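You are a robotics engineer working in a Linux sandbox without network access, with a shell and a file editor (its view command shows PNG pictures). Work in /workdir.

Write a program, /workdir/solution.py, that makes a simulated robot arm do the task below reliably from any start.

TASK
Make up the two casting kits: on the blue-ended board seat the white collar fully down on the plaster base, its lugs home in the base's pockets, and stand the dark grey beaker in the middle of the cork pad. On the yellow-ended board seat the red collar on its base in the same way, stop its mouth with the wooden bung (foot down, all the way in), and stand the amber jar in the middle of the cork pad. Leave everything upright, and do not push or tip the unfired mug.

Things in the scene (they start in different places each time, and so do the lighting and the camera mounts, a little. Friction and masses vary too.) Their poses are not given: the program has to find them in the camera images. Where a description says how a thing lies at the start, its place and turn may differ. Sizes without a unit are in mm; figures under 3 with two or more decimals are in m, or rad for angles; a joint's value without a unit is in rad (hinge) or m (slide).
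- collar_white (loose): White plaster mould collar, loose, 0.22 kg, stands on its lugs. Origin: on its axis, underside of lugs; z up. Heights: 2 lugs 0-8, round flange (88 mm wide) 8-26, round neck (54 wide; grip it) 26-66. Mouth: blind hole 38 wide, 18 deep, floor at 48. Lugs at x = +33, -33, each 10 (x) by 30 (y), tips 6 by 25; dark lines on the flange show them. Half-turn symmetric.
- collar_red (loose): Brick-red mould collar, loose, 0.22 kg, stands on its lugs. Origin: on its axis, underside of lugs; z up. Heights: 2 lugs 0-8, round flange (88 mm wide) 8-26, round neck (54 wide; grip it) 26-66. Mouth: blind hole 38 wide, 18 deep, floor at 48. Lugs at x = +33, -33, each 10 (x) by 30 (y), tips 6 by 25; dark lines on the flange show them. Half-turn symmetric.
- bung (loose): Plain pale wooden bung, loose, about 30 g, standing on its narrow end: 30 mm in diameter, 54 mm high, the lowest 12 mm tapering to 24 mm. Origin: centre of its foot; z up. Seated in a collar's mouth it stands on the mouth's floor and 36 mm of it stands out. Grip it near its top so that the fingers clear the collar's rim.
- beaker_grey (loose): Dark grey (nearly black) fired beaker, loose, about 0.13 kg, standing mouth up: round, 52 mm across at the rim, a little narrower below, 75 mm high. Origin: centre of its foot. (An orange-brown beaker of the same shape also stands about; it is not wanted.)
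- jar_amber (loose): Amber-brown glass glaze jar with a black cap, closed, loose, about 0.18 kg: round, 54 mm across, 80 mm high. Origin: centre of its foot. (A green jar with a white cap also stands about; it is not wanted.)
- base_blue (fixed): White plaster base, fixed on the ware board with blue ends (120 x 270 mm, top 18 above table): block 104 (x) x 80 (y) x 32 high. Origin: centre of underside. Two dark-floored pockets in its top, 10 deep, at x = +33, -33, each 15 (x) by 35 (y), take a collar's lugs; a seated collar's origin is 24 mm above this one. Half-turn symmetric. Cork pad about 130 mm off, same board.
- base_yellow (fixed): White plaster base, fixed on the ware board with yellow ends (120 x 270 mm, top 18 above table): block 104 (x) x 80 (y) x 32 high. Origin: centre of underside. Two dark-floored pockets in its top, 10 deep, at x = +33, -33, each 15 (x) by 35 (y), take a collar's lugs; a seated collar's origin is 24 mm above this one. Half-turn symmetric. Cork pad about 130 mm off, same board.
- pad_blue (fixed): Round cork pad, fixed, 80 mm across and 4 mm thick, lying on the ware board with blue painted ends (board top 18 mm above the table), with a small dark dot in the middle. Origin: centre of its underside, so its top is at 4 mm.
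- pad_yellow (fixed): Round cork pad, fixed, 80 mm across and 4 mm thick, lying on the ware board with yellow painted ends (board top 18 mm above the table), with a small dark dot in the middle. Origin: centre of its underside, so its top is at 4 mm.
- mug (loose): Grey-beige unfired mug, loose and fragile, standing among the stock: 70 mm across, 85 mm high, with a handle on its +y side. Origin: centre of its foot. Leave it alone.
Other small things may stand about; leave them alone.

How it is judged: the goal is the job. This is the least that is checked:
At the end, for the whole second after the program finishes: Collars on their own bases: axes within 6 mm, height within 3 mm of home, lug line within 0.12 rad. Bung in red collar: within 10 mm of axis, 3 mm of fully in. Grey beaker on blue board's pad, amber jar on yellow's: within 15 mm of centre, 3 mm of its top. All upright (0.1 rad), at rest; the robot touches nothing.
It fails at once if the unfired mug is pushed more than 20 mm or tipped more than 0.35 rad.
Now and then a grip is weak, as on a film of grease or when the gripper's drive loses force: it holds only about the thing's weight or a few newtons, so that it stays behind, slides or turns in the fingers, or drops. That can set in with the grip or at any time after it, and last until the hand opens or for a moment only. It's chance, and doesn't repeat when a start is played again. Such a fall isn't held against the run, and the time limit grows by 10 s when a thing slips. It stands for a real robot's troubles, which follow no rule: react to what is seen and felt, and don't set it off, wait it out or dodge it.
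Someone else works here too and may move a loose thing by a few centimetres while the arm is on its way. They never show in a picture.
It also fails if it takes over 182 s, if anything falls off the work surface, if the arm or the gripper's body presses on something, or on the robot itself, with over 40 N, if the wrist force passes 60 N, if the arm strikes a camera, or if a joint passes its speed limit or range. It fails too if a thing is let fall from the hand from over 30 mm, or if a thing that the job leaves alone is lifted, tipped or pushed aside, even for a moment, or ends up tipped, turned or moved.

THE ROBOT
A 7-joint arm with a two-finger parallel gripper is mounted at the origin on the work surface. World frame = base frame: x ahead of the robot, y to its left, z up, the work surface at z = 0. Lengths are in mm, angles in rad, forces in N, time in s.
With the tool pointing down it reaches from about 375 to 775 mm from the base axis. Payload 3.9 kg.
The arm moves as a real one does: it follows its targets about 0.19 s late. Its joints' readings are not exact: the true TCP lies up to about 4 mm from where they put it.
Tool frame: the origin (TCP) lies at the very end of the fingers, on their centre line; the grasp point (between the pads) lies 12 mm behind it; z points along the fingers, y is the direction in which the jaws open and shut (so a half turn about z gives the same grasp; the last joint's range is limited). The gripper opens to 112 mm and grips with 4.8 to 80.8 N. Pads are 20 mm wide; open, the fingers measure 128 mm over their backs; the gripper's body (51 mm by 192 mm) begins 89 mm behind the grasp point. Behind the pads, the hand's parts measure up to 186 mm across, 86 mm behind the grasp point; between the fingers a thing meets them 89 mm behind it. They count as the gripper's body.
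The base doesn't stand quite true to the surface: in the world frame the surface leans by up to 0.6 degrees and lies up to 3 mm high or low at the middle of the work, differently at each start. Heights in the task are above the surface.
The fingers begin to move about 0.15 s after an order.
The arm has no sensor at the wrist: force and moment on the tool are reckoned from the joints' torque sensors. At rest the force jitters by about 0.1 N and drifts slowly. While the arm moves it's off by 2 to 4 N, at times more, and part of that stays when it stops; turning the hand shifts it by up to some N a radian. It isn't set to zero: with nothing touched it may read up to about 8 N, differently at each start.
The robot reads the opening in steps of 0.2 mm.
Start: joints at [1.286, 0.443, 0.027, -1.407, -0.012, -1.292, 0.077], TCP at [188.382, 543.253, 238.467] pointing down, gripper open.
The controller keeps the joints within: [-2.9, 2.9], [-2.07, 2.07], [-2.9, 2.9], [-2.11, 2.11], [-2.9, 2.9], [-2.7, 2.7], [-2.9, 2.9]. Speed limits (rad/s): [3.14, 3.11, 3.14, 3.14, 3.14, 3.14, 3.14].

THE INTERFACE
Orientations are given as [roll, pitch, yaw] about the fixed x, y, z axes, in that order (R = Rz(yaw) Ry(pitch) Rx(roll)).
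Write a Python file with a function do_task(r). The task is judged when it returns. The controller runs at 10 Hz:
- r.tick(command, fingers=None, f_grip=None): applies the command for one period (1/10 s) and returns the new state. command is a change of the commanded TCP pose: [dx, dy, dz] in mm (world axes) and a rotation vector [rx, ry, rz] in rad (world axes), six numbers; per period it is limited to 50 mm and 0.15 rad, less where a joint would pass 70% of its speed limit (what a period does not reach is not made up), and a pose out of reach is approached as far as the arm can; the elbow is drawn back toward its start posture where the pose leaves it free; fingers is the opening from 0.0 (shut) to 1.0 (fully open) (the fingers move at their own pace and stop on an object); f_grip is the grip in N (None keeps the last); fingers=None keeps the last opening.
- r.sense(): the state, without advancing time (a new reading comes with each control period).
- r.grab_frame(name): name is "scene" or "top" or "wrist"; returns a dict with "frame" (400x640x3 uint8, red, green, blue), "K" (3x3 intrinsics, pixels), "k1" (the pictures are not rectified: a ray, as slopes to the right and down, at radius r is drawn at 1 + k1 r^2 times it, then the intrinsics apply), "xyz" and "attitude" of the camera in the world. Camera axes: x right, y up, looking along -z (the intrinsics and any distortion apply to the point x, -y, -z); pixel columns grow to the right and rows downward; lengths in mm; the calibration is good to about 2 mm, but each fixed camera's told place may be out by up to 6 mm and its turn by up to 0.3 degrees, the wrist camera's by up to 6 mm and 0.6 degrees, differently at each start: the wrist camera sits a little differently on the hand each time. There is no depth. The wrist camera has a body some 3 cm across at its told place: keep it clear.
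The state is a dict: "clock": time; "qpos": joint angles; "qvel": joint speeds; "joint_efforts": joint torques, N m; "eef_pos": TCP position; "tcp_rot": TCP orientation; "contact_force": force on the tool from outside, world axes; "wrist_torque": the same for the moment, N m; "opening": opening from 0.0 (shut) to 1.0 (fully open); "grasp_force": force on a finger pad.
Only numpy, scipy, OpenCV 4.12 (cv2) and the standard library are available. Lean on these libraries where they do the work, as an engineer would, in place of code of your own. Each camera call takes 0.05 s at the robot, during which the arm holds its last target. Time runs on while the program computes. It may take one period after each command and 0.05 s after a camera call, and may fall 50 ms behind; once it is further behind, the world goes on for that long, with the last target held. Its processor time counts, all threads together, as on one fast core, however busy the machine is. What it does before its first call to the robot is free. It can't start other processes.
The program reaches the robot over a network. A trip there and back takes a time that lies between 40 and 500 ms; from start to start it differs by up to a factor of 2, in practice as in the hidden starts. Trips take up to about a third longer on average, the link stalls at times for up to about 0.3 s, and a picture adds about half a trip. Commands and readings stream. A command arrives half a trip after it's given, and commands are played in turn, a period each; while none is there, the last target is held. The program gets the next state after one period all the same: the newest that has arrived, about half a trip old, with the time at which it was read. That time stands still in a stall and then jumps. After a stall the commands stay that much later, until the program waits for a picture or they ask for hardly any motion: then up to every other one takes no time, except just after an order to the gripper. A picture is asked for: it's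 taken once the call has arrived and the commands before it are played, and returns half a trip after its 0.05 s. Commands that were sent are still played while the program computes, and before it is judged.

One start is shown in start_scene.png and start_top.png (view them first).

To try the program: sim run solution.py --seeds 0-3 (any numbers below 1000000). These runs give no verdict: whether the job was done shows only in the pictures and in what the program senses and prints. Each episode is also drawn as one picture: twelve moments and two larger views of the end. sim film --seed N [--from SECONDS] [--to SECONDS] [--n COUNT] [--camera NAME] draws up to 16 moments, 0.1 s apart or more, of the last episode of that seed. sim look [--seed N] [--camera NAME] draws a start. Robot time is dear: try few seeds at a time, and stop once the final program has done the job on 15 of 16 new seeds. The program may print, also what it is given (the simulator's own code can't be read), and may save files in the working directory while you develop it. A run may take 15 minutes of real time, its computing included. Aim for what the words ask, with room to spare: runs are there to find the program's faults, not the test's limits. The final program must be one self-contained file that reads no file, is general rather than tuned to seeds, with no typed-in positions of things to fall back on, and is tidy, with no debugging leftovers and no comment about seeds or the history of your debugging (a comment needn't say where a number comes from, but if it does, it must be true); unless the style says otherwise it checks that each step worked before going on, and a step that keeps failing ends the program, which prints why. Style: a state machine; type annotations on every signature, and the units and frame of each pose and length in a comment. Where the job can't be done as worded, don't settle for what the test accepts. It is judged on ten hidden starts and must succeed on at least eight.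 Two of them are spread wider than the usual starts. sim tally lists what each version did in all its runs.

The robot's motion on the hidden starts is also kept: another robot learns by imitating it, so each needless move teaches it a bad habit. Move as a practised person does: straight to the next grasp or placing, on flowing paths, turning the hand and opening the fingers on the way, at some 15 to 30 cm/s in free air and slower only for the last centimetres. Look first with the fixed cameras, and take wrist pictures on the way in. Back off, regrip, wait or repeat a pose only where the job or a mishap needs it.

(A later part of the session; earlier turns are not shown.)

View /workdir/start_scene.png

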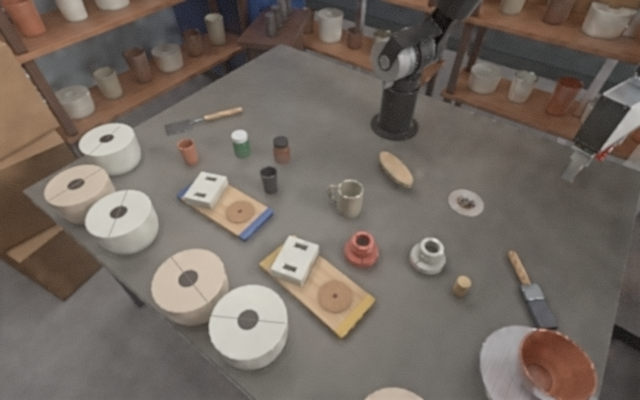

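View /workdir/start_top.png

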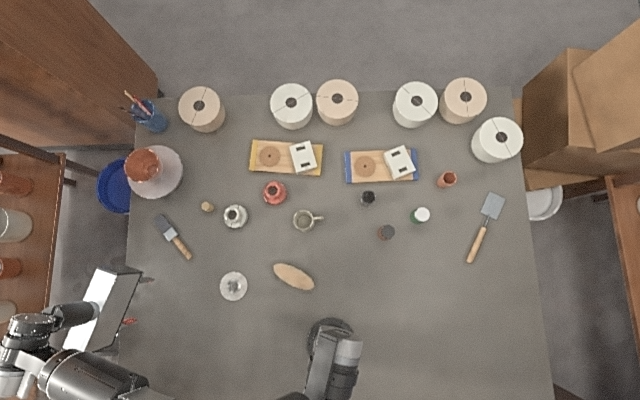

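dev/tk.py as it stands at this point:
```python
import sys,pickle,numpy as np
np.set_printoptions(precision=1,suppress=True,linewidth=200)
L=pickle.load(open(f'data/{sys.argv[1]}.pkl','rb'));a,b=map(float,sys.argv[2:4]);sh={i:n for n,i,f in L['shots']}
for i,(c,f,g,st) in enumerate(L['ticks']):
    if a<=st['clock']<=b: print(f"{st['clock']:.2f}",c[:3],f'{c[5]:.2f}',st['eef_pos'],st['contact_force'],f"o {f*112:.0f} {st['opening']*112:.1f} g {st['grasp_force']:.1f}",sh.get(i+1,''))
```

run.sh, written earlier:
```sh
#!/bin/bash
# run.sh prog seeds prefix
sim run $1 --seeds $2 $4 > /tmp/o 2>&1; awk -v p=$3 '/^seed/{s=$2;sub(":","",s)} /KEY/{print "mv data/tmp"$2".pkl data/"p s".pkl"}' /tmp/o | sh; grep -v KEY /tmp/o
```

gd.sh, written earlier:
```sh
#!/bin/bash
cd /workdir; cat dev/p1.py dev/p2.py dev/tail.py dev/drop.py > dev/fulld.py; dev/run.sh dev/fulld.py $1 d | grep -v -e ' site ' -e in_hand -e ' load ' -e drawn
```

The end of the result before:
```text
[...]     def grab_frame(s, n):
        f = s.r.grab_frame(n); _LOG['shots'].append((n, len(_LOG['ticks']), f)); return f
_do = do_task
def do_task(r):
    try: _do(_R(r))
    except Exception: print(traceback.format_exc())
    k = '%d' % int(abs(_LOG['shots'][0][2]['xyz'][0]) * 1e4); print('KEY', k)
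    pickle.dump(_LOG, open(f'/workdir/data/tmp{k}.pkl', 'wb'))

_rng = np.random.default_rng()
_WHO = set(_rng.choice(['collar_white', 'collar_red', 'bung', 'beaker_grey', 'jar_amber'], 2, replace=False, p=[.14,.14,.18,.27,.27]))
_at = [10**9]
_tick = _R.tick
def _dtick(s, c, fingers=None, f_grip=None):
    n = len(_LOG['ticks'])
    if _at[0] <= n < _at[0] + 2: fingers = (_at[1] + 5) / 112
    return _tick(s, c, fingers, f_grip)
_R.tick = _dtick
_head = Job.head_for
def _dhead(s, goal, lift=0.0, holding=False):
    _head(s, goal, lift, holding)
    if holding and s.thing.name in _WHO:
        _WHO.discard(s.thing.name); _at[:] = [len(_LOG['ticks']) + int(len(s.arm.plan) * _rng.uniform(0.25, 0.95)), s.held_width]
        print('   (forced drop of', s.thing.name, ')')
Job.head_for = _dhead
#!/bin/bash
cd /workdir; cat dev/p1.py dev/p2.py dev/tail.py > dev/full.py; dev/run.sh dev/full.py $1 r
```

```bash
cd /workdir && grep -n "def lower" -A 32 dev/p2.py; cat dev/lib.py dev/run.sh dev/gd.sh dev/t10.py dev/t11.py dev/pl.py dev/sh.py; ls data; sim tally
```

```text
767:    def lower(self, goal: Array, guard: float) -> float:
768-        """Lower the held thing toward that TCP pose until it touches, creeping for the last guard mm.
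769-
770-        Returns how far above the pose it touched (mm).
771-        """
772-        arm, slow_z = self.arm, goal[2, 3] + guard
773-        pushes, pace = [arm.push] * 3, 0.0
774-        while (arm.push - np.median(pushes[-8:-1]) < TOUCH and arm.push - pushes[0] < 2 * TOUCH
775-               and arm.tcp[2, 3] > goal[2, 3] - 7 and len(pushes) < 80 and not self.dropped()):
776-            z = arm.target[2, 3]
777-            pace = min(pace + 5, 1.0 + 0.35 * max(z - slow_z, 0), 16)
778-            arm.nudge(max(-pace, min(min(arm.tcp[2, 3], slow_z) - LEAD - z, 0)))
779-            arm.tick()
780-            pushes.append(arm.push)
781-        DEBUG("touch", arm.tcp[2, 3] - goal[2, 3], arm.tcp[:3, 3], arm.state["contact_force"], pushes[0], len(pushes))
782-        arm.plan = arm.plan[:0]
783-        arm.nudge(arm.tcp[2, 3] - arm.target[2, 3])   # take the pressure off
784-        return float(arm.tcp[2, 3] - goal[2, 3])
785-
786-    def let_go(self) -> None:
787-        arm, gripped = self.arm, self.arm.opening
788-        arm.jaws = min(self.held_width + JAW_ROOM - 6, FULL_OPENING)
789-        arm.tick()
790-        if not arm.wait_for(lambda: arm.opening > gripped + 0.5, 20):
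791-            raise GiveUp("the fingers do not open")
792-
793-    def measure_load(self, view: View, tcp: Array) -> None:
794-        """Update the held thing's pose in the hand from a wrist picture taken at that TCP pose."""
795-        shape, expected = self.thing.shape, tcp @ self.in_hand
796-        best = Fit(expected, 0.0, 0.0)
797-        for slide in (0, 8, 16, 24):
798-            fit = fit_edges(view, shape.edges, raised(expected, -slide), (1.5, 1.5, 3, 0.003, 0.003, 1e-4), 4, shape)
799-            if fit.support > best.support + 0.1:
import sys,pickle,time;sys.path.insert(0,'dev')
from full import *
class FR:
    def __init__(s,L): s.L=L;s.k=0
    def sense(s): return s.L['s0']
    def grab_frame(s,n): s.k+=1;return s.L['shots'][s.k-1][2]
def load(f):
    L=pickle.load(open(f'data/{f}.pkl','rb'));j=Job(FR(L));return L,j
def shot(L,j,k):
    j.arm.robot.k=k;j.arm.state=L['ticks'][L['shots'][k][1]-1][3];return j.camera.take()
def draw(v,sets,S=3):
    im=cv2.resize(v.rgb[...,::-1].clip(0,255).astype('u1'),None,fx=S,fy=S,interpolation=cv2.INTER_CUBIC)
    for e,p,sh in sets:
        pts,seen=edges_in_view(v,e,p,sh)
        for u in v.project(apply(p,pts[seen])):cv2.circle(im,tuple(((u+.5)*S).astype(int)),1,(0,255,0),-1)
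    return im
#!/bin/bash
# run.sh prog seeds prefix
sim run $1 --seeds $2 $4 > /tmp/o 2>&1; awk -v p=$3 '/^seed/{s=$2;sub(":","",s)} /KEY/{print "mv data/tmp"$2".pkl data/"p s".pkl"}' /tmp/o | sh; grep -v KEY /tmp/o
#!/bin/bash
cd /workdir; cat dev/p1.py dev/p2.py dev/tail.py dev/drop.py > dev/fulld.py; dev/run.sh dev/fulld.py $1 d | grep -v -e ' site ' -e in_hand -e ' load ' -e drawn
from lib import *
ims=[]
for s in (8,9,10,11):
    L,j=load(f'd{s}')
    for _,a in L['notes']:
        if a[0]=='DROP':
            v,tcp=shot(L,j,a[3]);th=j.world.things[a[1]];t=time.process_time()
            f=j.world.look_for(v,th,apply(tcp,np.array([110,0,0]))[:2],320);t=time.process_time()-t
            print(s,a[1],f.pose[:3,3],round(tilt_of(f.pose),2),np.round(f[1:],2),round(t,2))
            fall=tilt_of(f.pose)>.8
            e=outline_edges(th.shape,apply(np.linalg.inv(f.pose),v.pose[:3,3])) if fall else th.shape.edges
            im=draw(v,[(e,f.pose,None if fall else th.shape)],3);c=v.project(apply(f.pose,np.array([0,0,th.shape.height/2])))*3
            u=(v.project(apply(f.pose,np.array([0,0,th.shape.height])))*3).astype(int);cv2.circle(im,tuple(np.clip(u,-9999,9999).tolist()),5,(0,0,255),-1)
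            im=cv2.getRectSubPix(im,(400,400),tuple(np.clip(c,0,1900).tolist()));cv2.putText(im,f'{s} {a[1]} {f.support:.2f}',(5,20),0,.6,(0,255,255),2);ims.append(im)
            if fall and f.support>.5:
                th.pose=f.pose
                for r in (True,False):
                    t=time.process_time();g=side_grasps(j.world.obstacles(th),th.shape,th.pose,tcp,r);c,p=put_down_pose(j.world,th,g);print('     ',r,round(g.cost,1),round(c,1),g.opening,p[:3,3],round(time.process_time()-t,2))
while len(ims)%5: ims.append(ims[0]*0)
cv2.imwrite('pics/a.png',np.vstack([np.hstack(ims[i:i+5]) for i in range(0,len(ims),5)]))
from lib import *
import full,glob
full.DEBUG=lambda *a:None
# beaker model variants
C=[]
for f in sorted(glob.glob('data/[rd]*.pkl')):
    f=f[5:-4];L,j=load(f)
    for i,a in L['notes']:
        if a[0]=='aim' and a[1]=='beaker_grey':
            k=max(k for k,s in enumerate(L['shots']) if s[1]<=i and s[0]=='wrist');C.append((f,shot(L,j,k)[0],make_pose(a[3])))
    if f=='d13':
        for k in(4,5,6):
            v=shot(L,j,k)[0];g=Grid((500,250),200,3.);sc,xy=g.peak(g.match([v],SHAPES['beaker_grey'],2.,g.distance(0)<0));print(sc,xy);C.append((f,v,make_pose((*xy,2))))
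sh=SHAPES['beaker_grey']
for nm,e in dict(now=sh.edges,inner=round_edges(22.2,75,75,LIGHTER,48,True),outer=round_edges(25.4,75,75,DARKER,48),outerb=round_edges(25.4,75,75,(-3,-1,2),48),
   b=joined(round_edges(25.4,75,75,(-3,-1,2),32),round_edges(22.2,75,75,LIGHTER,48,True)),c=joined(round_edges(25.6,75,75,(-3,-1,2),24),round_edges(22.3,75,75,(2,2,2),56,True))).items():
    r=[fit_edges(v,e,p,(4,4,2,.003,.003,1e-4),9,sh) for f,v,p in C];print(nm,np.array([f.support for f in r]),'\n    ',np.array([f.pose[2,3]-c[2][2,3] for f,c in zip(r,C)]).round(1))
ims=[]
for (f,v,p),ft in list(zip(C,r))[:15]:
    im=draw(v,[(e,ft.pose,sh)],4);ims.append(cv2.getRectSubPix(im,(380,380),tuple((v.project(p[:3,3]+[0,0,60])*4).tolist())))
cv2.imwrite('pics/a.png',np.vstack([np.hstack(ims[i:i+5]) for i in range(0,15,5)]))
# corners only
for f in('r3','r4','r5','r6','d12','d14','d15'):
    L,j=load(f)
    for i,a in L['notes']:
        if a[0]=='in_hand':ih=a[1]
        if a[0]=='site' and a[1] and not a[2]:
            k=max(k for k,s in enumerate(L['shots']) if s[1]<=i and s[0]=='wrist');v,tcp=shot(L,j,k)
            v.cover(v.clear,apply(tcp@make_pose(ih,(np.pi,0,0)),SHAPES['collar_red'].hull),3)
            b=min(j.world.bases.values(),key=lambda b:np.linalg.norm(b.pose[:2,3]-a[4][:2]))
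            ft=fit_edges(v,BASE_EDGES,b.pose,(6,6,4,.002,.002,.06),18);print(f,b.pose[:3,3]-a[4],round(yaw_of(b.pose)-a[5],3),'->',ft.pose[:3,3]-a[4],round(yaw_of(ft.pose)-a[5],3),np.round(ft[1:],2))
import sys,pickle,numpy as np,cv2
im=np.full((len(sys.argv[1:])*450,1900,3),255,'u1')
for k,f in enumerate(sys.argv[1:]):
    L=pickle.load(open(f'data/{f}.pkl','rb'));T=[t[3] for t in L['ticks']];t=np.array([s['clock'] for s in T]);P=np.array([s['eef_pos'] for s in T]);ok=np.r_[True,np.diff(t)>0];T=[a for a,b in zip(T,ok) if b];t=t[ok];P=P[ok]
    v=np.r_[0,np.linalg.norm(np.diff(P,axis=0),axis=1)/np.diff(t)];y0=k*450+420
    def line(x,y,c):cv2.polylines(im,[np.c_[x,y].astype('i4')],False,c,1,cv2.LINE_AA)
    X=t*1350/t[-1]
    for g in(0,100,200,300):line([0,1350],[y0-g]*2,(220,220,220))
    line(X,y0-v,(0,0,255));line(X,y0-P[:,2],(255,0,0));line(X,y0-np.array([s['opening']*60 for s in T]),(0,160,0));line(X,y0-340-np.array([s['tcp_rot'][2]*40 for s in T]),(160,0,160))
    for n,i,_ in L['shots'][3:]:x=L['ticks'][i-1][3]['clock']*1350/t[-1];line([x,x],[y0,y0+20],(0,0,0))
    line(1650-P[:,1]*.45,y0-P[:,0]*.45,(0,0,0));cv2.putText(im,f'{f} {t[-1]:.0f}s',(5,y0-380),0,.6,(0,0,0))
cv2.imwrite('pics/a.png',im)
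import sys,pickle,numpy as np,cv2
ims=[]
for a in sys.argv[1:]:
    s,*rg=a.split(':');L=pickle.load(open(f"data/{s}.pkl",'rb'));S=list(enumerate(L['shots']))
    S=S[int(rg[0]):int(rg[1]) if len(rg)>1 else None] if rg else S[3:]
    for k,(n,i,f) in S:
        im=f['frame'][...,::-1].copy();cv2.putText(im,f"{s} #{k} {L['ticks'][i-1][3]['clock']:.1f}",(5,20),0,.6,(0,255,255),2);ims.append(im[:320] if all(x[1][0]=='wrist' for x in S) and len(sys.argv)==2 else im)
while len(ims)%3: ims.append(ims[0]*0)
cv2.imwrite('pics/a.png',np.vstack([np.hstack(ims[i:i+3]) for i in range(0,len(ims),3)]))
c0.pkl
c1.pkl
c2.pkl
c3.pkl
d10.pkl
d11.pkl
d12.pkl
d13.pkl
d14.pkl
d15.pkl
d8.pkl
d9.pkl
e5.pkl
e6.pkl
g0.pkl
g1.pkl
g10.pkl
g11.pkl
g12.pkl
g13.pkl
g14.pkl
g15.pkl
g2.pkl
g3.pkl
g4.pkl
g5.pkl
g6.pkl
g7.pkl
g8.pkl
g9.pkl
r0.pkl
r1.pkl
r2.pkl
r3.pkl
r4.pkl
r5.pkl
r6.pkl
r7.pkl
version 1, dev/grab.py: 2 runs, on seeds 0-1; peak wrist force 0 N, highest fall 0 mm, largest shift of a thing to be left alone 0 mm
version 2, dev/grab.py: 16 runs, on seeds 0-15; peak wrist force 0 N, highest fall 0 mm, largest shift of a thing to be left alone 0 mm
version 3, dev/ex1.py: 2 runs, on seeds 5-6; peak wrist force 55 N, highest fall 0 mm, largest shift of a thing to be left alone 0 mm
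version 4, dev/ex2.py: 4 runs, on seeds 0-3; peak wrist force 2 N, highest fall 0 mm, largest shift of a thing to be left alone 0 mm
version 5, dev/full.py: 4 runs, on seeds 0-3; peak wrist force 28 N, highest fall 0 mm, largest shift of a thing to be left alone 0 mm
version 6, dev/fulld.py: 4 runs, on seeds 8-11; peak wrist force 26 N, highest fall 92 mm, largest shift of a thing to be left alone 0 mm
version 7, dev/full.py: 4 runs, on seeds 4-7; peak wrist force 25 N, highest fall 0 mm, largest shift of a thing to be left alone 0 mm
version 8, dev/full.py: 4 runs, on seeds 3-6; peak wrist force 21 N, highest fall 0 mm, largest shift of a thing to be left alone 0 mm
version 9, dev/fulld.py: 4 runs, on seeds 12-15; peak wrist force 23 N, highest fall 75 mm, largest shift of a thing to be left alone 7 mm
The program as it stands hasn't run.
```

```bash
cd /workdir && python3 dev/pl.py r3 r5; python3 dev/tk.py r5 0 14
```

View /workdir/pics/a.png

```text
0.95 [ 3.3 -1.8  0. ] -0.00 [188.3 543.3 238.1] [-0.9 -1.4 -1. ] o 112 112.0 g 0.0 
1.05 [ 9.9 -5.3  0. ] -0.00 [188.3 543.3 238.1] [-1.  -1.5 -1.1] o 112 112.0 g 0.0 
1.14 [16.5 -8.9  0. ] -0.01 [189.3 543.  238.1] [-1.6 -1.4 -0.9] o 112 112.0 g 0.0 
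1.25 [ 23.1 -12.4   0. ] -0.01 [197.2 540.1 239.4] [-1.1 -1.6 -1.1] o 112 112.0 g 0.0 
1.34 [ 23.8 -12.8   0. ] -0.01 [210.6 533.2 239.8] [-1.2 -2.1 -1.4] o 112 112.0 g 0.0 
1.45 [ 23.8 -12.8  -3.7] -0.01 [232.6 521.1 239.6] [ 0.6 -2.2  0.3] o 112 112.0 g 0.0 
1.55 [ 23.8 -12.8 -11.1] -0.01 [255.3 509.3 239.3] [-0.4 -2.4  0.2] o 112 112.0 g 0.0 
1.65 [ 23.8 -12.8 -16. ] -0.01 [278.8 497.1 238.1] [-0.1 -2.5 -1.3] o 112 112.0 g 0.0 
1.75 [ 23.8 -12.8 -16. ] -0.01 [302.8 484.9 233.1] [-1.2 -3.   1.8] o 83 112.0 g 0.0 
1.85 [ 23.8 -12.8 -16. ] -0.01 [326.6 472.3 221.1] [ 0.7 -2.3 -0.4] o 83 112.0 g 0.0 
1.94 [ 23.8 -12.8 -16. ] -0.01 [348.4 460.6 207.5] [-0.3 -2.  -0.1] o 83 106.1 g 0.0 
2.05 [ 23.8 -12.8 -16. ] -0.01 [374.3 446.8 190.5] [ 1.7 -2.3 -1.1] o 83 93.3 g 0.0 
2.15 [ 23.1 -12.4 -16. ] -0.01 [398.1 434.1 174.7] [ 0.4 -3.3 -1. ] o 83 84.5 g 0.0 
2.25 [ 16.5  -8.9 -11.1] -0.01 [421.  420.3 157.8] [-1.4 -1.9  0.3] o 83 83.1 g 0.0 
2.35 [ 9.9 -5.3 -3.7] -0.00 [442.3 406.  141. ] [-0.3 -2.  -0.3] o 83 83.1 g 0.0 wrist
2.59 [ 3.2 -0.6 -4. ] -0.00 [477.5 384.9 119.1] [ 0.6 -3.6 -0.4] o 83 83.1 g 0.0 
2.68 [ -0.1   2.4 -11.9] 0.00 [480.5 384.7 115.9] [ 1.  -4.3 -0.5] o 83 83.1 g 0.0 
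2.79 [ -0.1   1.2 -15.8] 0.00 [482.5 386.4 110.9] [ 0.1 -3.2  0.5] o 83 83.1 g 0.0 
2.89 [  0.    0.  -15.8] 0.00 [484.8 389.8 102.5] [ 1.2 -2.3  0.1] o 83 83.1 g 0.0 
2.98 [  0.    0.  -11.9] 0.00 [485.4 391.7  90.4] [ 2.5 -2.   0.1] o 83 83.1 g 0.0 
3.09 [ 0.  0. -4.] 0.00 [484.4 390.7  73.2] [ 0.4 -1.  -1.7] o 83 83.1 g 0.0 
3.18 [0.  0.  0.8] 0.00 [483.8 389.9  61. ] [ 0.1 -3.8 -0.6] o 0 83.1 g 0.0 
3.29 [0. 0. 0.] 0.00 [483.6 389.3  52.9] [-0.7 -3.1 -0.8] o 0 83.1 g 0.0 
3.39 [0. 0. 0.] 0.00 [483.8 389.3  50.9] [-0.3 -3.2 -0.7] o 0 76.2 g 0.0 
3.48 [0. 0. 0.] 0.00 [484.1 389.4  50.6] [-0.1 -2.9 -1.3] o 0 65.4 g 0.0 
3.59 [0. 0. 0.] 0.00 [484.  389.3  50.2] [-1.8 -2.6 -0.2] o 0 52.1 g 13.4 
3.68 [0.  0.  3.4] 0.00 [484.1 389.3  50.1] [-1.4 -3.5  4.8] o 0 51.9 g 14.3 
3.79 [ 0.   0.  10.2] 0.00 [484.2 389.4  50. ] [-2.  -4.1  8.3] o 0 51.9 g 14.5 
3.89 [ 0.  0. 17.] 0.00 [484.4 389.4  50. ] [-2.7 -4.1 10.9] o 0 51.9 g 14.6 
3.99 [ 0.   0.  19.6] 0.00 [483.  388.4  50.9] [ 0.1 -2.8 -2.6] o 0 51.9 g 13.8 
4.09 [ 0.   0.  19.6] 0.00 [480.4 386.3  59.2] [ 0.3 -2.9 -3.1] o 0 51.9 g 13.8 
4.19 [ 0.  0. 17.] 0.00 [482.1 387.6  77.2] [-0.4 -2.8 -2.8] o 0 51.9 g 13.8 
4.29 [ 2.1 -3.  10.2] -0.00 [483.  388.3  96.5] [ 0.1 -3.4 -2.6] o 0 51.9 g 13.8 
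4.38 [ 6.4 -8.9  3.4] -0.01 [483.2 388.6 113.4] [ 0.7 -2.4 -0.2] o 0 51.9 g 13.8 
4.49 [ 10.7 -14.8   0. ] -0.02 [484.1 387.9 130.4] [ 0.7 -0.6 -0.4] o 0 51.9 g 13.8 
4.59 [ 14.9 -20.7   0. ] -0.03 [487.1 384.3 141.1] [ 1.  -4.4 -0.5] o 0 51.9 g 13.8 
4.69 [ 15.4 -21.3   0. ] -0.04 [493.4 376.4 146.4] [ 1.2 -1.8 -1.5] o 0 51.9 g 13.8 
4.79 [ 15.4 -21.3  -3.5] -0.04 [504.  362.4 148.4] [ 1.1 -2.3 -2.6] o 0 51.9 g 13.8 
4.89 [ 15.4 -21.3 -10.4] -0.04 [518.5 342.8 150.5] [-0.2 -2.4 -3.6] o 0 51.9 g 13.8 
4.99 [ 15.4 -21.3 -14.9] -0.04 [534.1 322.3 152.7] [ 0.2 -2.3  0.3] o 0 51.9 g 13.8 
5.09 [ 14.9 -20.7 -14.9] -0.03 [548.2 300.6 149.8] [ 1.  -2.4 -1.1] o 0 51.9 g 13.8 wrist
5.38 [ 10.8 -13.4 -10.4] -0.02 [587.7 243.8 117.4] [ 3.1 -3.  -3.6] o 0 51.9 g 13.8 
5.49 [ 6.6 -6.1 -3.5] -0.01 [593.8 236.8 110.1] [ 2.  -3.9 -2.8] o 0 51.9 g 13.8 
5.59 [ 2.2 -1.5  0. ] -0.00 [601.  229.4 103. ] [ 2.5 -3.8 -3. ] o 0 51.9 g 13.8 wrist
5.83 [-0. -0. -5.] -0.00 [612.5 215.3  93.6] [ 1.  -3.7 -1.4] o 0 51.9 g 13.8 
5.93 [-0.  -0.  -5.4] -0.00 [613.8 214.1  92.8] [ 1.1 -2.2 -1.3] o 0 51.9 g 13.8 
6.03 [-0.  -0.  -3.5] -0.00 [615.5 215.1  90.8] [ 1.8 -1.6 -1.2] o 0 51.9 g 13.8 
6.13 [ 0.   0.  -2.3] 0.00 [616.7 216.5  87. ] [ 2.1 -2.1 -1.4] o 0 51.9 g 13.8 
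6.22 [ 0.   0.  -1.5] 0.00 [615.5 216.2  82.5] [ 1.  -2.6 -1.5] o 0 51.9 g 13.8 
6.33 [ 0.  0. -1.] 0.00 [614.7 215.8  78.6] [ 1.2 -2.2 -2. ] o 0 51.9 g 13.8 
6.43 [ 0.  0. -1.] 0.00 [614.4 215.5  76.4] [ 1.1 -0.7 -1.9] o 0 51.9 g 13.8 
6.53 [ 0.  0. -1.] 0.00 [614.3 215.4  75.1] [ 2.4 -0.7 -1.5] o 0 51.9 g 13.8 
6.63 [ 0.   0.  -0.7] 0.00 [614.2 215.4  73.9] [ 2.2 -1.8 -2. ] o 0 51.9 g 13.8 
6.73 [ 0.   0.  -0.7] 0.00 [614.1 215.3  72.8] [ 2.6 -2.8 -1.5] o 0 51.9 g 13.8 
6.83 [ 0.  0. -1.] 0.00 [614.1 215.3  71.9] [ 2.8 -2.8 -1.5] o 0 51.9 g 13.8 
6.93 [ 0.  0. -1.] 0.00 [614.  215.3  71.1] [ 2.4 -2.5 -1.8] o 0 51.9 g 13.8 
7.03 [ 0.   0.  -0.8] 0.00 [614.2 215.3  70.6] [ 0.5 -2.1  5.9] o 0 51.9 g 14.3 
7.13 [0.  0.  3.3] 0.00 [614.2 215.4  70.5] [-0.7 -1.9 13.5] o 76 51.9 g 14.7 
7.23 [0. 0. 0.] 0.00 [614.3 215.4  70.4] [-3.4 -2.5 19. ] o 76 51.9 g 15.1 
7.33 [0. 0. 0.] 0.00 [614.1 215.4  69.7] [ 1.2 -2.5 -1.6] o 76 57.8 g 0.0 
7.42 [0. 0. 4.] 0.00 [614.  215.2  69.4] [ 1.5 -2.8 -1.3] o 76 68.4 g 0.0 
7.53 [ 0.   0.  11.9] 0.00 [614.1 215.2  69.2] [ 1.6 -2.5 -1.4] o 76 75.3 g 0.0 
7.62 [ 0.   0.  19.8] 0.00 [613.1 214.9  69.6] [ 1.6 -2.6 -2.5] o 76 76.0 g 0.0 
7.73 [ 0.   0.  11.9] 0.00 [610.2 213.8  77.2] [ 0.1 -2.8 -2.5] o 76 76.0 g 0.0 
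7.83 [-0.7 -3.6  4. ] -0.01 [612.1 214.5  94. ] [ 1.5 -2.1 -2.2] o 76 76.0 g 0.0 wrist
8.07 [ -2.  -10.7   0. ] -0.02 [613.7 212.7 120.1] [ 1.6 -1.6  0.6] o 76 76.0 g 0.0 
8.18 [ -3.4 -17.9   0. ] -0.03 [613.9 211.1 122.2] [ 0.9 -0.9  0.2] o 76 76.0 g 0.0 
8.28 [ -4.7 -25.    0. ] -0.04 [612.5 205.3 123.4] [ 1.  -0.4 -0.4] o 76 76.0 g 0.0 
8.38 [ -4.8 -25.7   0. ] -0.04 [608.7 191.  122.7] [ 3.  -2.9 -1.8] o 76 76.0 g 0.0 
8.47 [ -4.8 -25.7   0. ] -0.04 [605.4 170.3 122.7] [ 2.7 -0.6 -0.1] o 81 76.0 g 0.0 
8.57 [ -4.8 -25.7   0. ] -0.04 [601.  143.2 123.2] [ 2.  -0.8 -1.1] o 81 76.0 g 0.0 
8.68 [ -4.8 -25.7   0. ] -0.04 [596.4 118.  123.4] [ 2.8 -1.8 -0.7] o 81 80.0 g 0.0 
8.77 [ -4.8 -25.7   0. ] -0.04 [592.   94.5 123.3] [ 1.4 -2.6 -0.2] o 81 80.7 g 0.0 
8.88 [ -4.7 -25.   -3.1] -0.04 [586.7  66.4 123.1] [ 3.3 -2.6 -0.8] o 81 81.0 g 0.0 
8.97 [ -3.4 -17.9  -8.8] -0.03 [582.   40.9 122.8] [ 3.1 -2.6  0. ] o 81 81.0 g 0.0 
9.07 [ -2.  -10.7  -3.1] -0.02 [577.8  18.3 120.7] [ 4.  -2.5  0.7] o 81 81.0 g 0.0 wrist
9.31 [-1.6 -3.3 -3.7] -0.01 [570.4 -19.1 111.6] [ 2.1 -3.7  1.2] o 81 81.0 g 0.0 
9.42 [ -1.8   0.5 -11.2] 0.00 [569.9 -22.8 110.1] [ 2.6 -2.6  0.8] o 81 81.0 g 0.0 
9.51 [ -0.9   0.2 -14.8] 0.00 [569.2 -25.3 107.6] [ 2.1 -3.4  1.1] o 81 81.0 g 0.0 
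9.62 [  0.    0.  -14.8] 0.00 [567.4 -28.   98.6] [ 3.2 -2.5  2.1] o 81 81.0 g 0.0 
9.72 [  0.    0.  -11.2] 0.00 [565.6 -29.4  85.3] [ 2.8 -2.  -0.2] o 81 81.0 g 0.0 
9.82 [ 0.   0.  -3.7] 0.00 [564.8 -28.2  70.5] [ 2.3 -0.9 -0.9] o 81 81.0 g 0.0 
9.92 [0.  0.  0.8] 0.00 [564.1 -27.3  58.2] [ 3.3 -3.  -1.3] o 0 81.0 g 0.0 
10.02 [0. 0. 0.] 0.00 [563.8 -26.7  51.4] [ 3.8 -3.7 -1.6] o 0 81.0 g 0.0 
10.11 [0. 0. 0.] 0.00 [564.1 -26.2  49.5] [ 3.9 -2.8 -1.7] o 0 75.1 g 0.0 
10.22 [0. 0. 0.] 0.00 [564.4 -25.8  48.9] [ 3.9 -2.9 -1.5] o 0 62.5 g 0.0 
10.32 [0. 0. 0.] 0.00 [564.4 -26.2  48.6] [ 3.6 -2.6  2.4] o 0 51.1 g 14.0 
10.42 [0.  0.  3.8] 0.00 [564.6 -26.4  48.5] [ 2.4 -2.   9.3] o 0 51.1 g 13.8 
10.52 [ 0.   0.  11.4] 0.00 [564.8 -26.5  48.5] [ 1.3 -0.7 14.8] o 0 51.1 g 13.7 
10.62 [ 0.   0.  19.1] 0.00 [564.6 -26.5  49. ] [ 4.1 -2.5 -3. ] o 0 51.1 g 14.0 
10.72 [ 0.   0.  19.1] 0.00 [560.3 -26.5  55. ] [ 3.1 -4.1 -3.6] o 0 51.1 g 14.0 
10.82 [ 2.9 -2.2 11.4] -0.00 [561.  -26.7  71.1] [ 3.4 -1.5 -1. ] o 0 51.1 g 14.0 
10.92 [ 8.7 -6.5  3.8] -0.01 [562.9 -26.9  89. ] [ 1.8 -2.8 -0.5] o 0 51.1 g 14.0 
11.02 [ 14.5 -10.8   0. ] -0.02 [565.9 -28.6 102.8] [ 1.4 -2.6 -1.4] o 0 51.1 g 14.0 
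11.12 [ 20.4 -15.2   0. ] -0.03 [573.8 -33.3 112.8] [ 1.6 -2.2 -2.2] o 0 51.1 g 14.0 
11.22 [ 20.9 -15.6   0. ] -0.03 [587.2 -42.1 119.8] [ 2.6 -2.8 -0.8] o 0 51.1 g 14.0 
11.31 [ 20.4 -15.2  -3. ] -0.03 [602.8 -53.3 121.6] [ 3.2 -1.3 -2.2] o 0 51.1 g 14.0 
11.42 [ 14.5 -10.8  -9.1] -0.02 [623.7 -69.  121.4] [ 3.  -0.4 -1.4] o 0 51.1 g 14.0 
11.52 [ 8.7 -6.5 -9.1] -0.01 [643.1 -83.8 118.8] [ 3.6 -3.  -1.7] o 0 51.1 g 14.0 
11.62 [ 2.9 -2.2 -3. ] -0.00 [658.9 -96.2 112.2] [ 3.4 -2.3 -0.2] o 0 51.1 g 14.0 wrist
11.85 [-0.1  0.1 -5. ] -0.00 [ 675.7 -110.1   97.3] [ 1.2 -2.9 -2.3] o 0 51.1 g 14.0 
11.94 [-0.2  0.2 -5.5] -0.00 [ 677.3 -111.1   95.1] [ 2.4 -2.5 -2.4] o 0 51.1 g 14.0 
12.05 [-0.1  0.1 -3.6] -0.00 [ 677.2 -111.1   91.7] [ 1.9 -2.3 -2.1] o 0 51.1 g 14.0 
12.14 [ 0.   0.  -2.3] 0.00 [ 679.8 -111.2   88.4] [ 3.3 -3.2 -1.5] o 0 51.1 g 14.0 
12.25 [ 0.   0.  -1.5] 0.00 [ 679.7 -111.2   83.3] [ 3.1 -2.9 -1.3] o 0 51.1 g 14.0 
12.35 [ 0.  0. -1.] 0.00 [ 678.9 -111.2   79.4] [ 1.2 -2.9 -2.1] o 0 51.1 g 14.0 
12.45 [ 0.  0. -1.] 0.00 [ 678.5 -111.4   76.9] [ 3.  -3.3 -2.8] o 0 51.1 g 14.0 
12.55 [ 0.  0. -1.] 0.00 [ 678.4 -111.4   75.3] [ 1.8 -3.  -2. ] o 0 51.1 g 14.0 
12.65 [ 0.   0.  -0.7] 0.00 [ 678.3 -111.4   74.2] [ 2.  -3.5 -0.9] o 0 51.1 g 14.0 
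12.75 [ 0.   0.  -0.6] 0.00 [ 678.3 -111.5   73.1] [ 1.5 -3.1 -1.2] o 0 51.1 g 14.0 
12.84 [ 0.  0. -1.] 0.00 [ 678.2 -111.4   72.3] [ 1.  -2.9 -0.5] o 0 51.1 g 14.0 
12.95 [ 0.   0.  -0.9] 0.00 [ 678.2 -111.4   71.4] [ 1.9 -2.9 -0.7] o 0 51.1 g 14.0 
13.05 [ 0.   0.  -0.8] 0.00 [ 678.2 -111.4   70.6] [ 1.9 -2.8 -1.1] o 0 51.1 g 14.0 
13.15 [ 0.   0.  -0.9] 0.00 [ 678.5 -111.4   70.2] [ 0.6 -2.6  6. ] o 0 51.1 g 13.8 
13.25 [0.  0.  3.4] 0.00 [ 678.5 -111.4   70. ] [-0.4 -1.9 13.3] o 75 51.1 g 13.7 
13.35 [0. 0. 0.] 0.00 [ 678.7 -111.4   70. ] [-1.6 -1.4 18.6] o 75 51.1 g 13.6 
13.45 [0. 0. 0.] 0.00 [ 678.3 -111.4   69.1] [ 1.6 -3.9 -1.8] o 75 57.1 g 0.0 
13.55 [0.  0.  3.5] 0.00 [ 678.2 -111.4   68.8] [ 1.6 -3.5 -1.4] o 75 68.7 g 0.0 
13.65 [ 0.   0.  10.6] 0.00 [ 678.3 -111.5   68.7] [ 1.8 -3.5 -1.2] o 75 74.4 g 0.0 
13.75 [ 0.   0.  17.3] 0.00 [ 677.1 -111.3   68.9] [ 2.9 -4.2 -2.2] o 75 75.1 g 0.0 
13.85 [ 0.   0.  10.6] 0.00 [ 674.3 -110.8   75.1] [ 3.3 -3.8 -2.4] o 75 75.1 g 0.0 
13.95 [-3.  -2.3  3.5] -0.00 [ 676.1 -111.1   90. ] [ 1.8 -2.8  0.6] o 75 75.1 g 0.0 wrist
```

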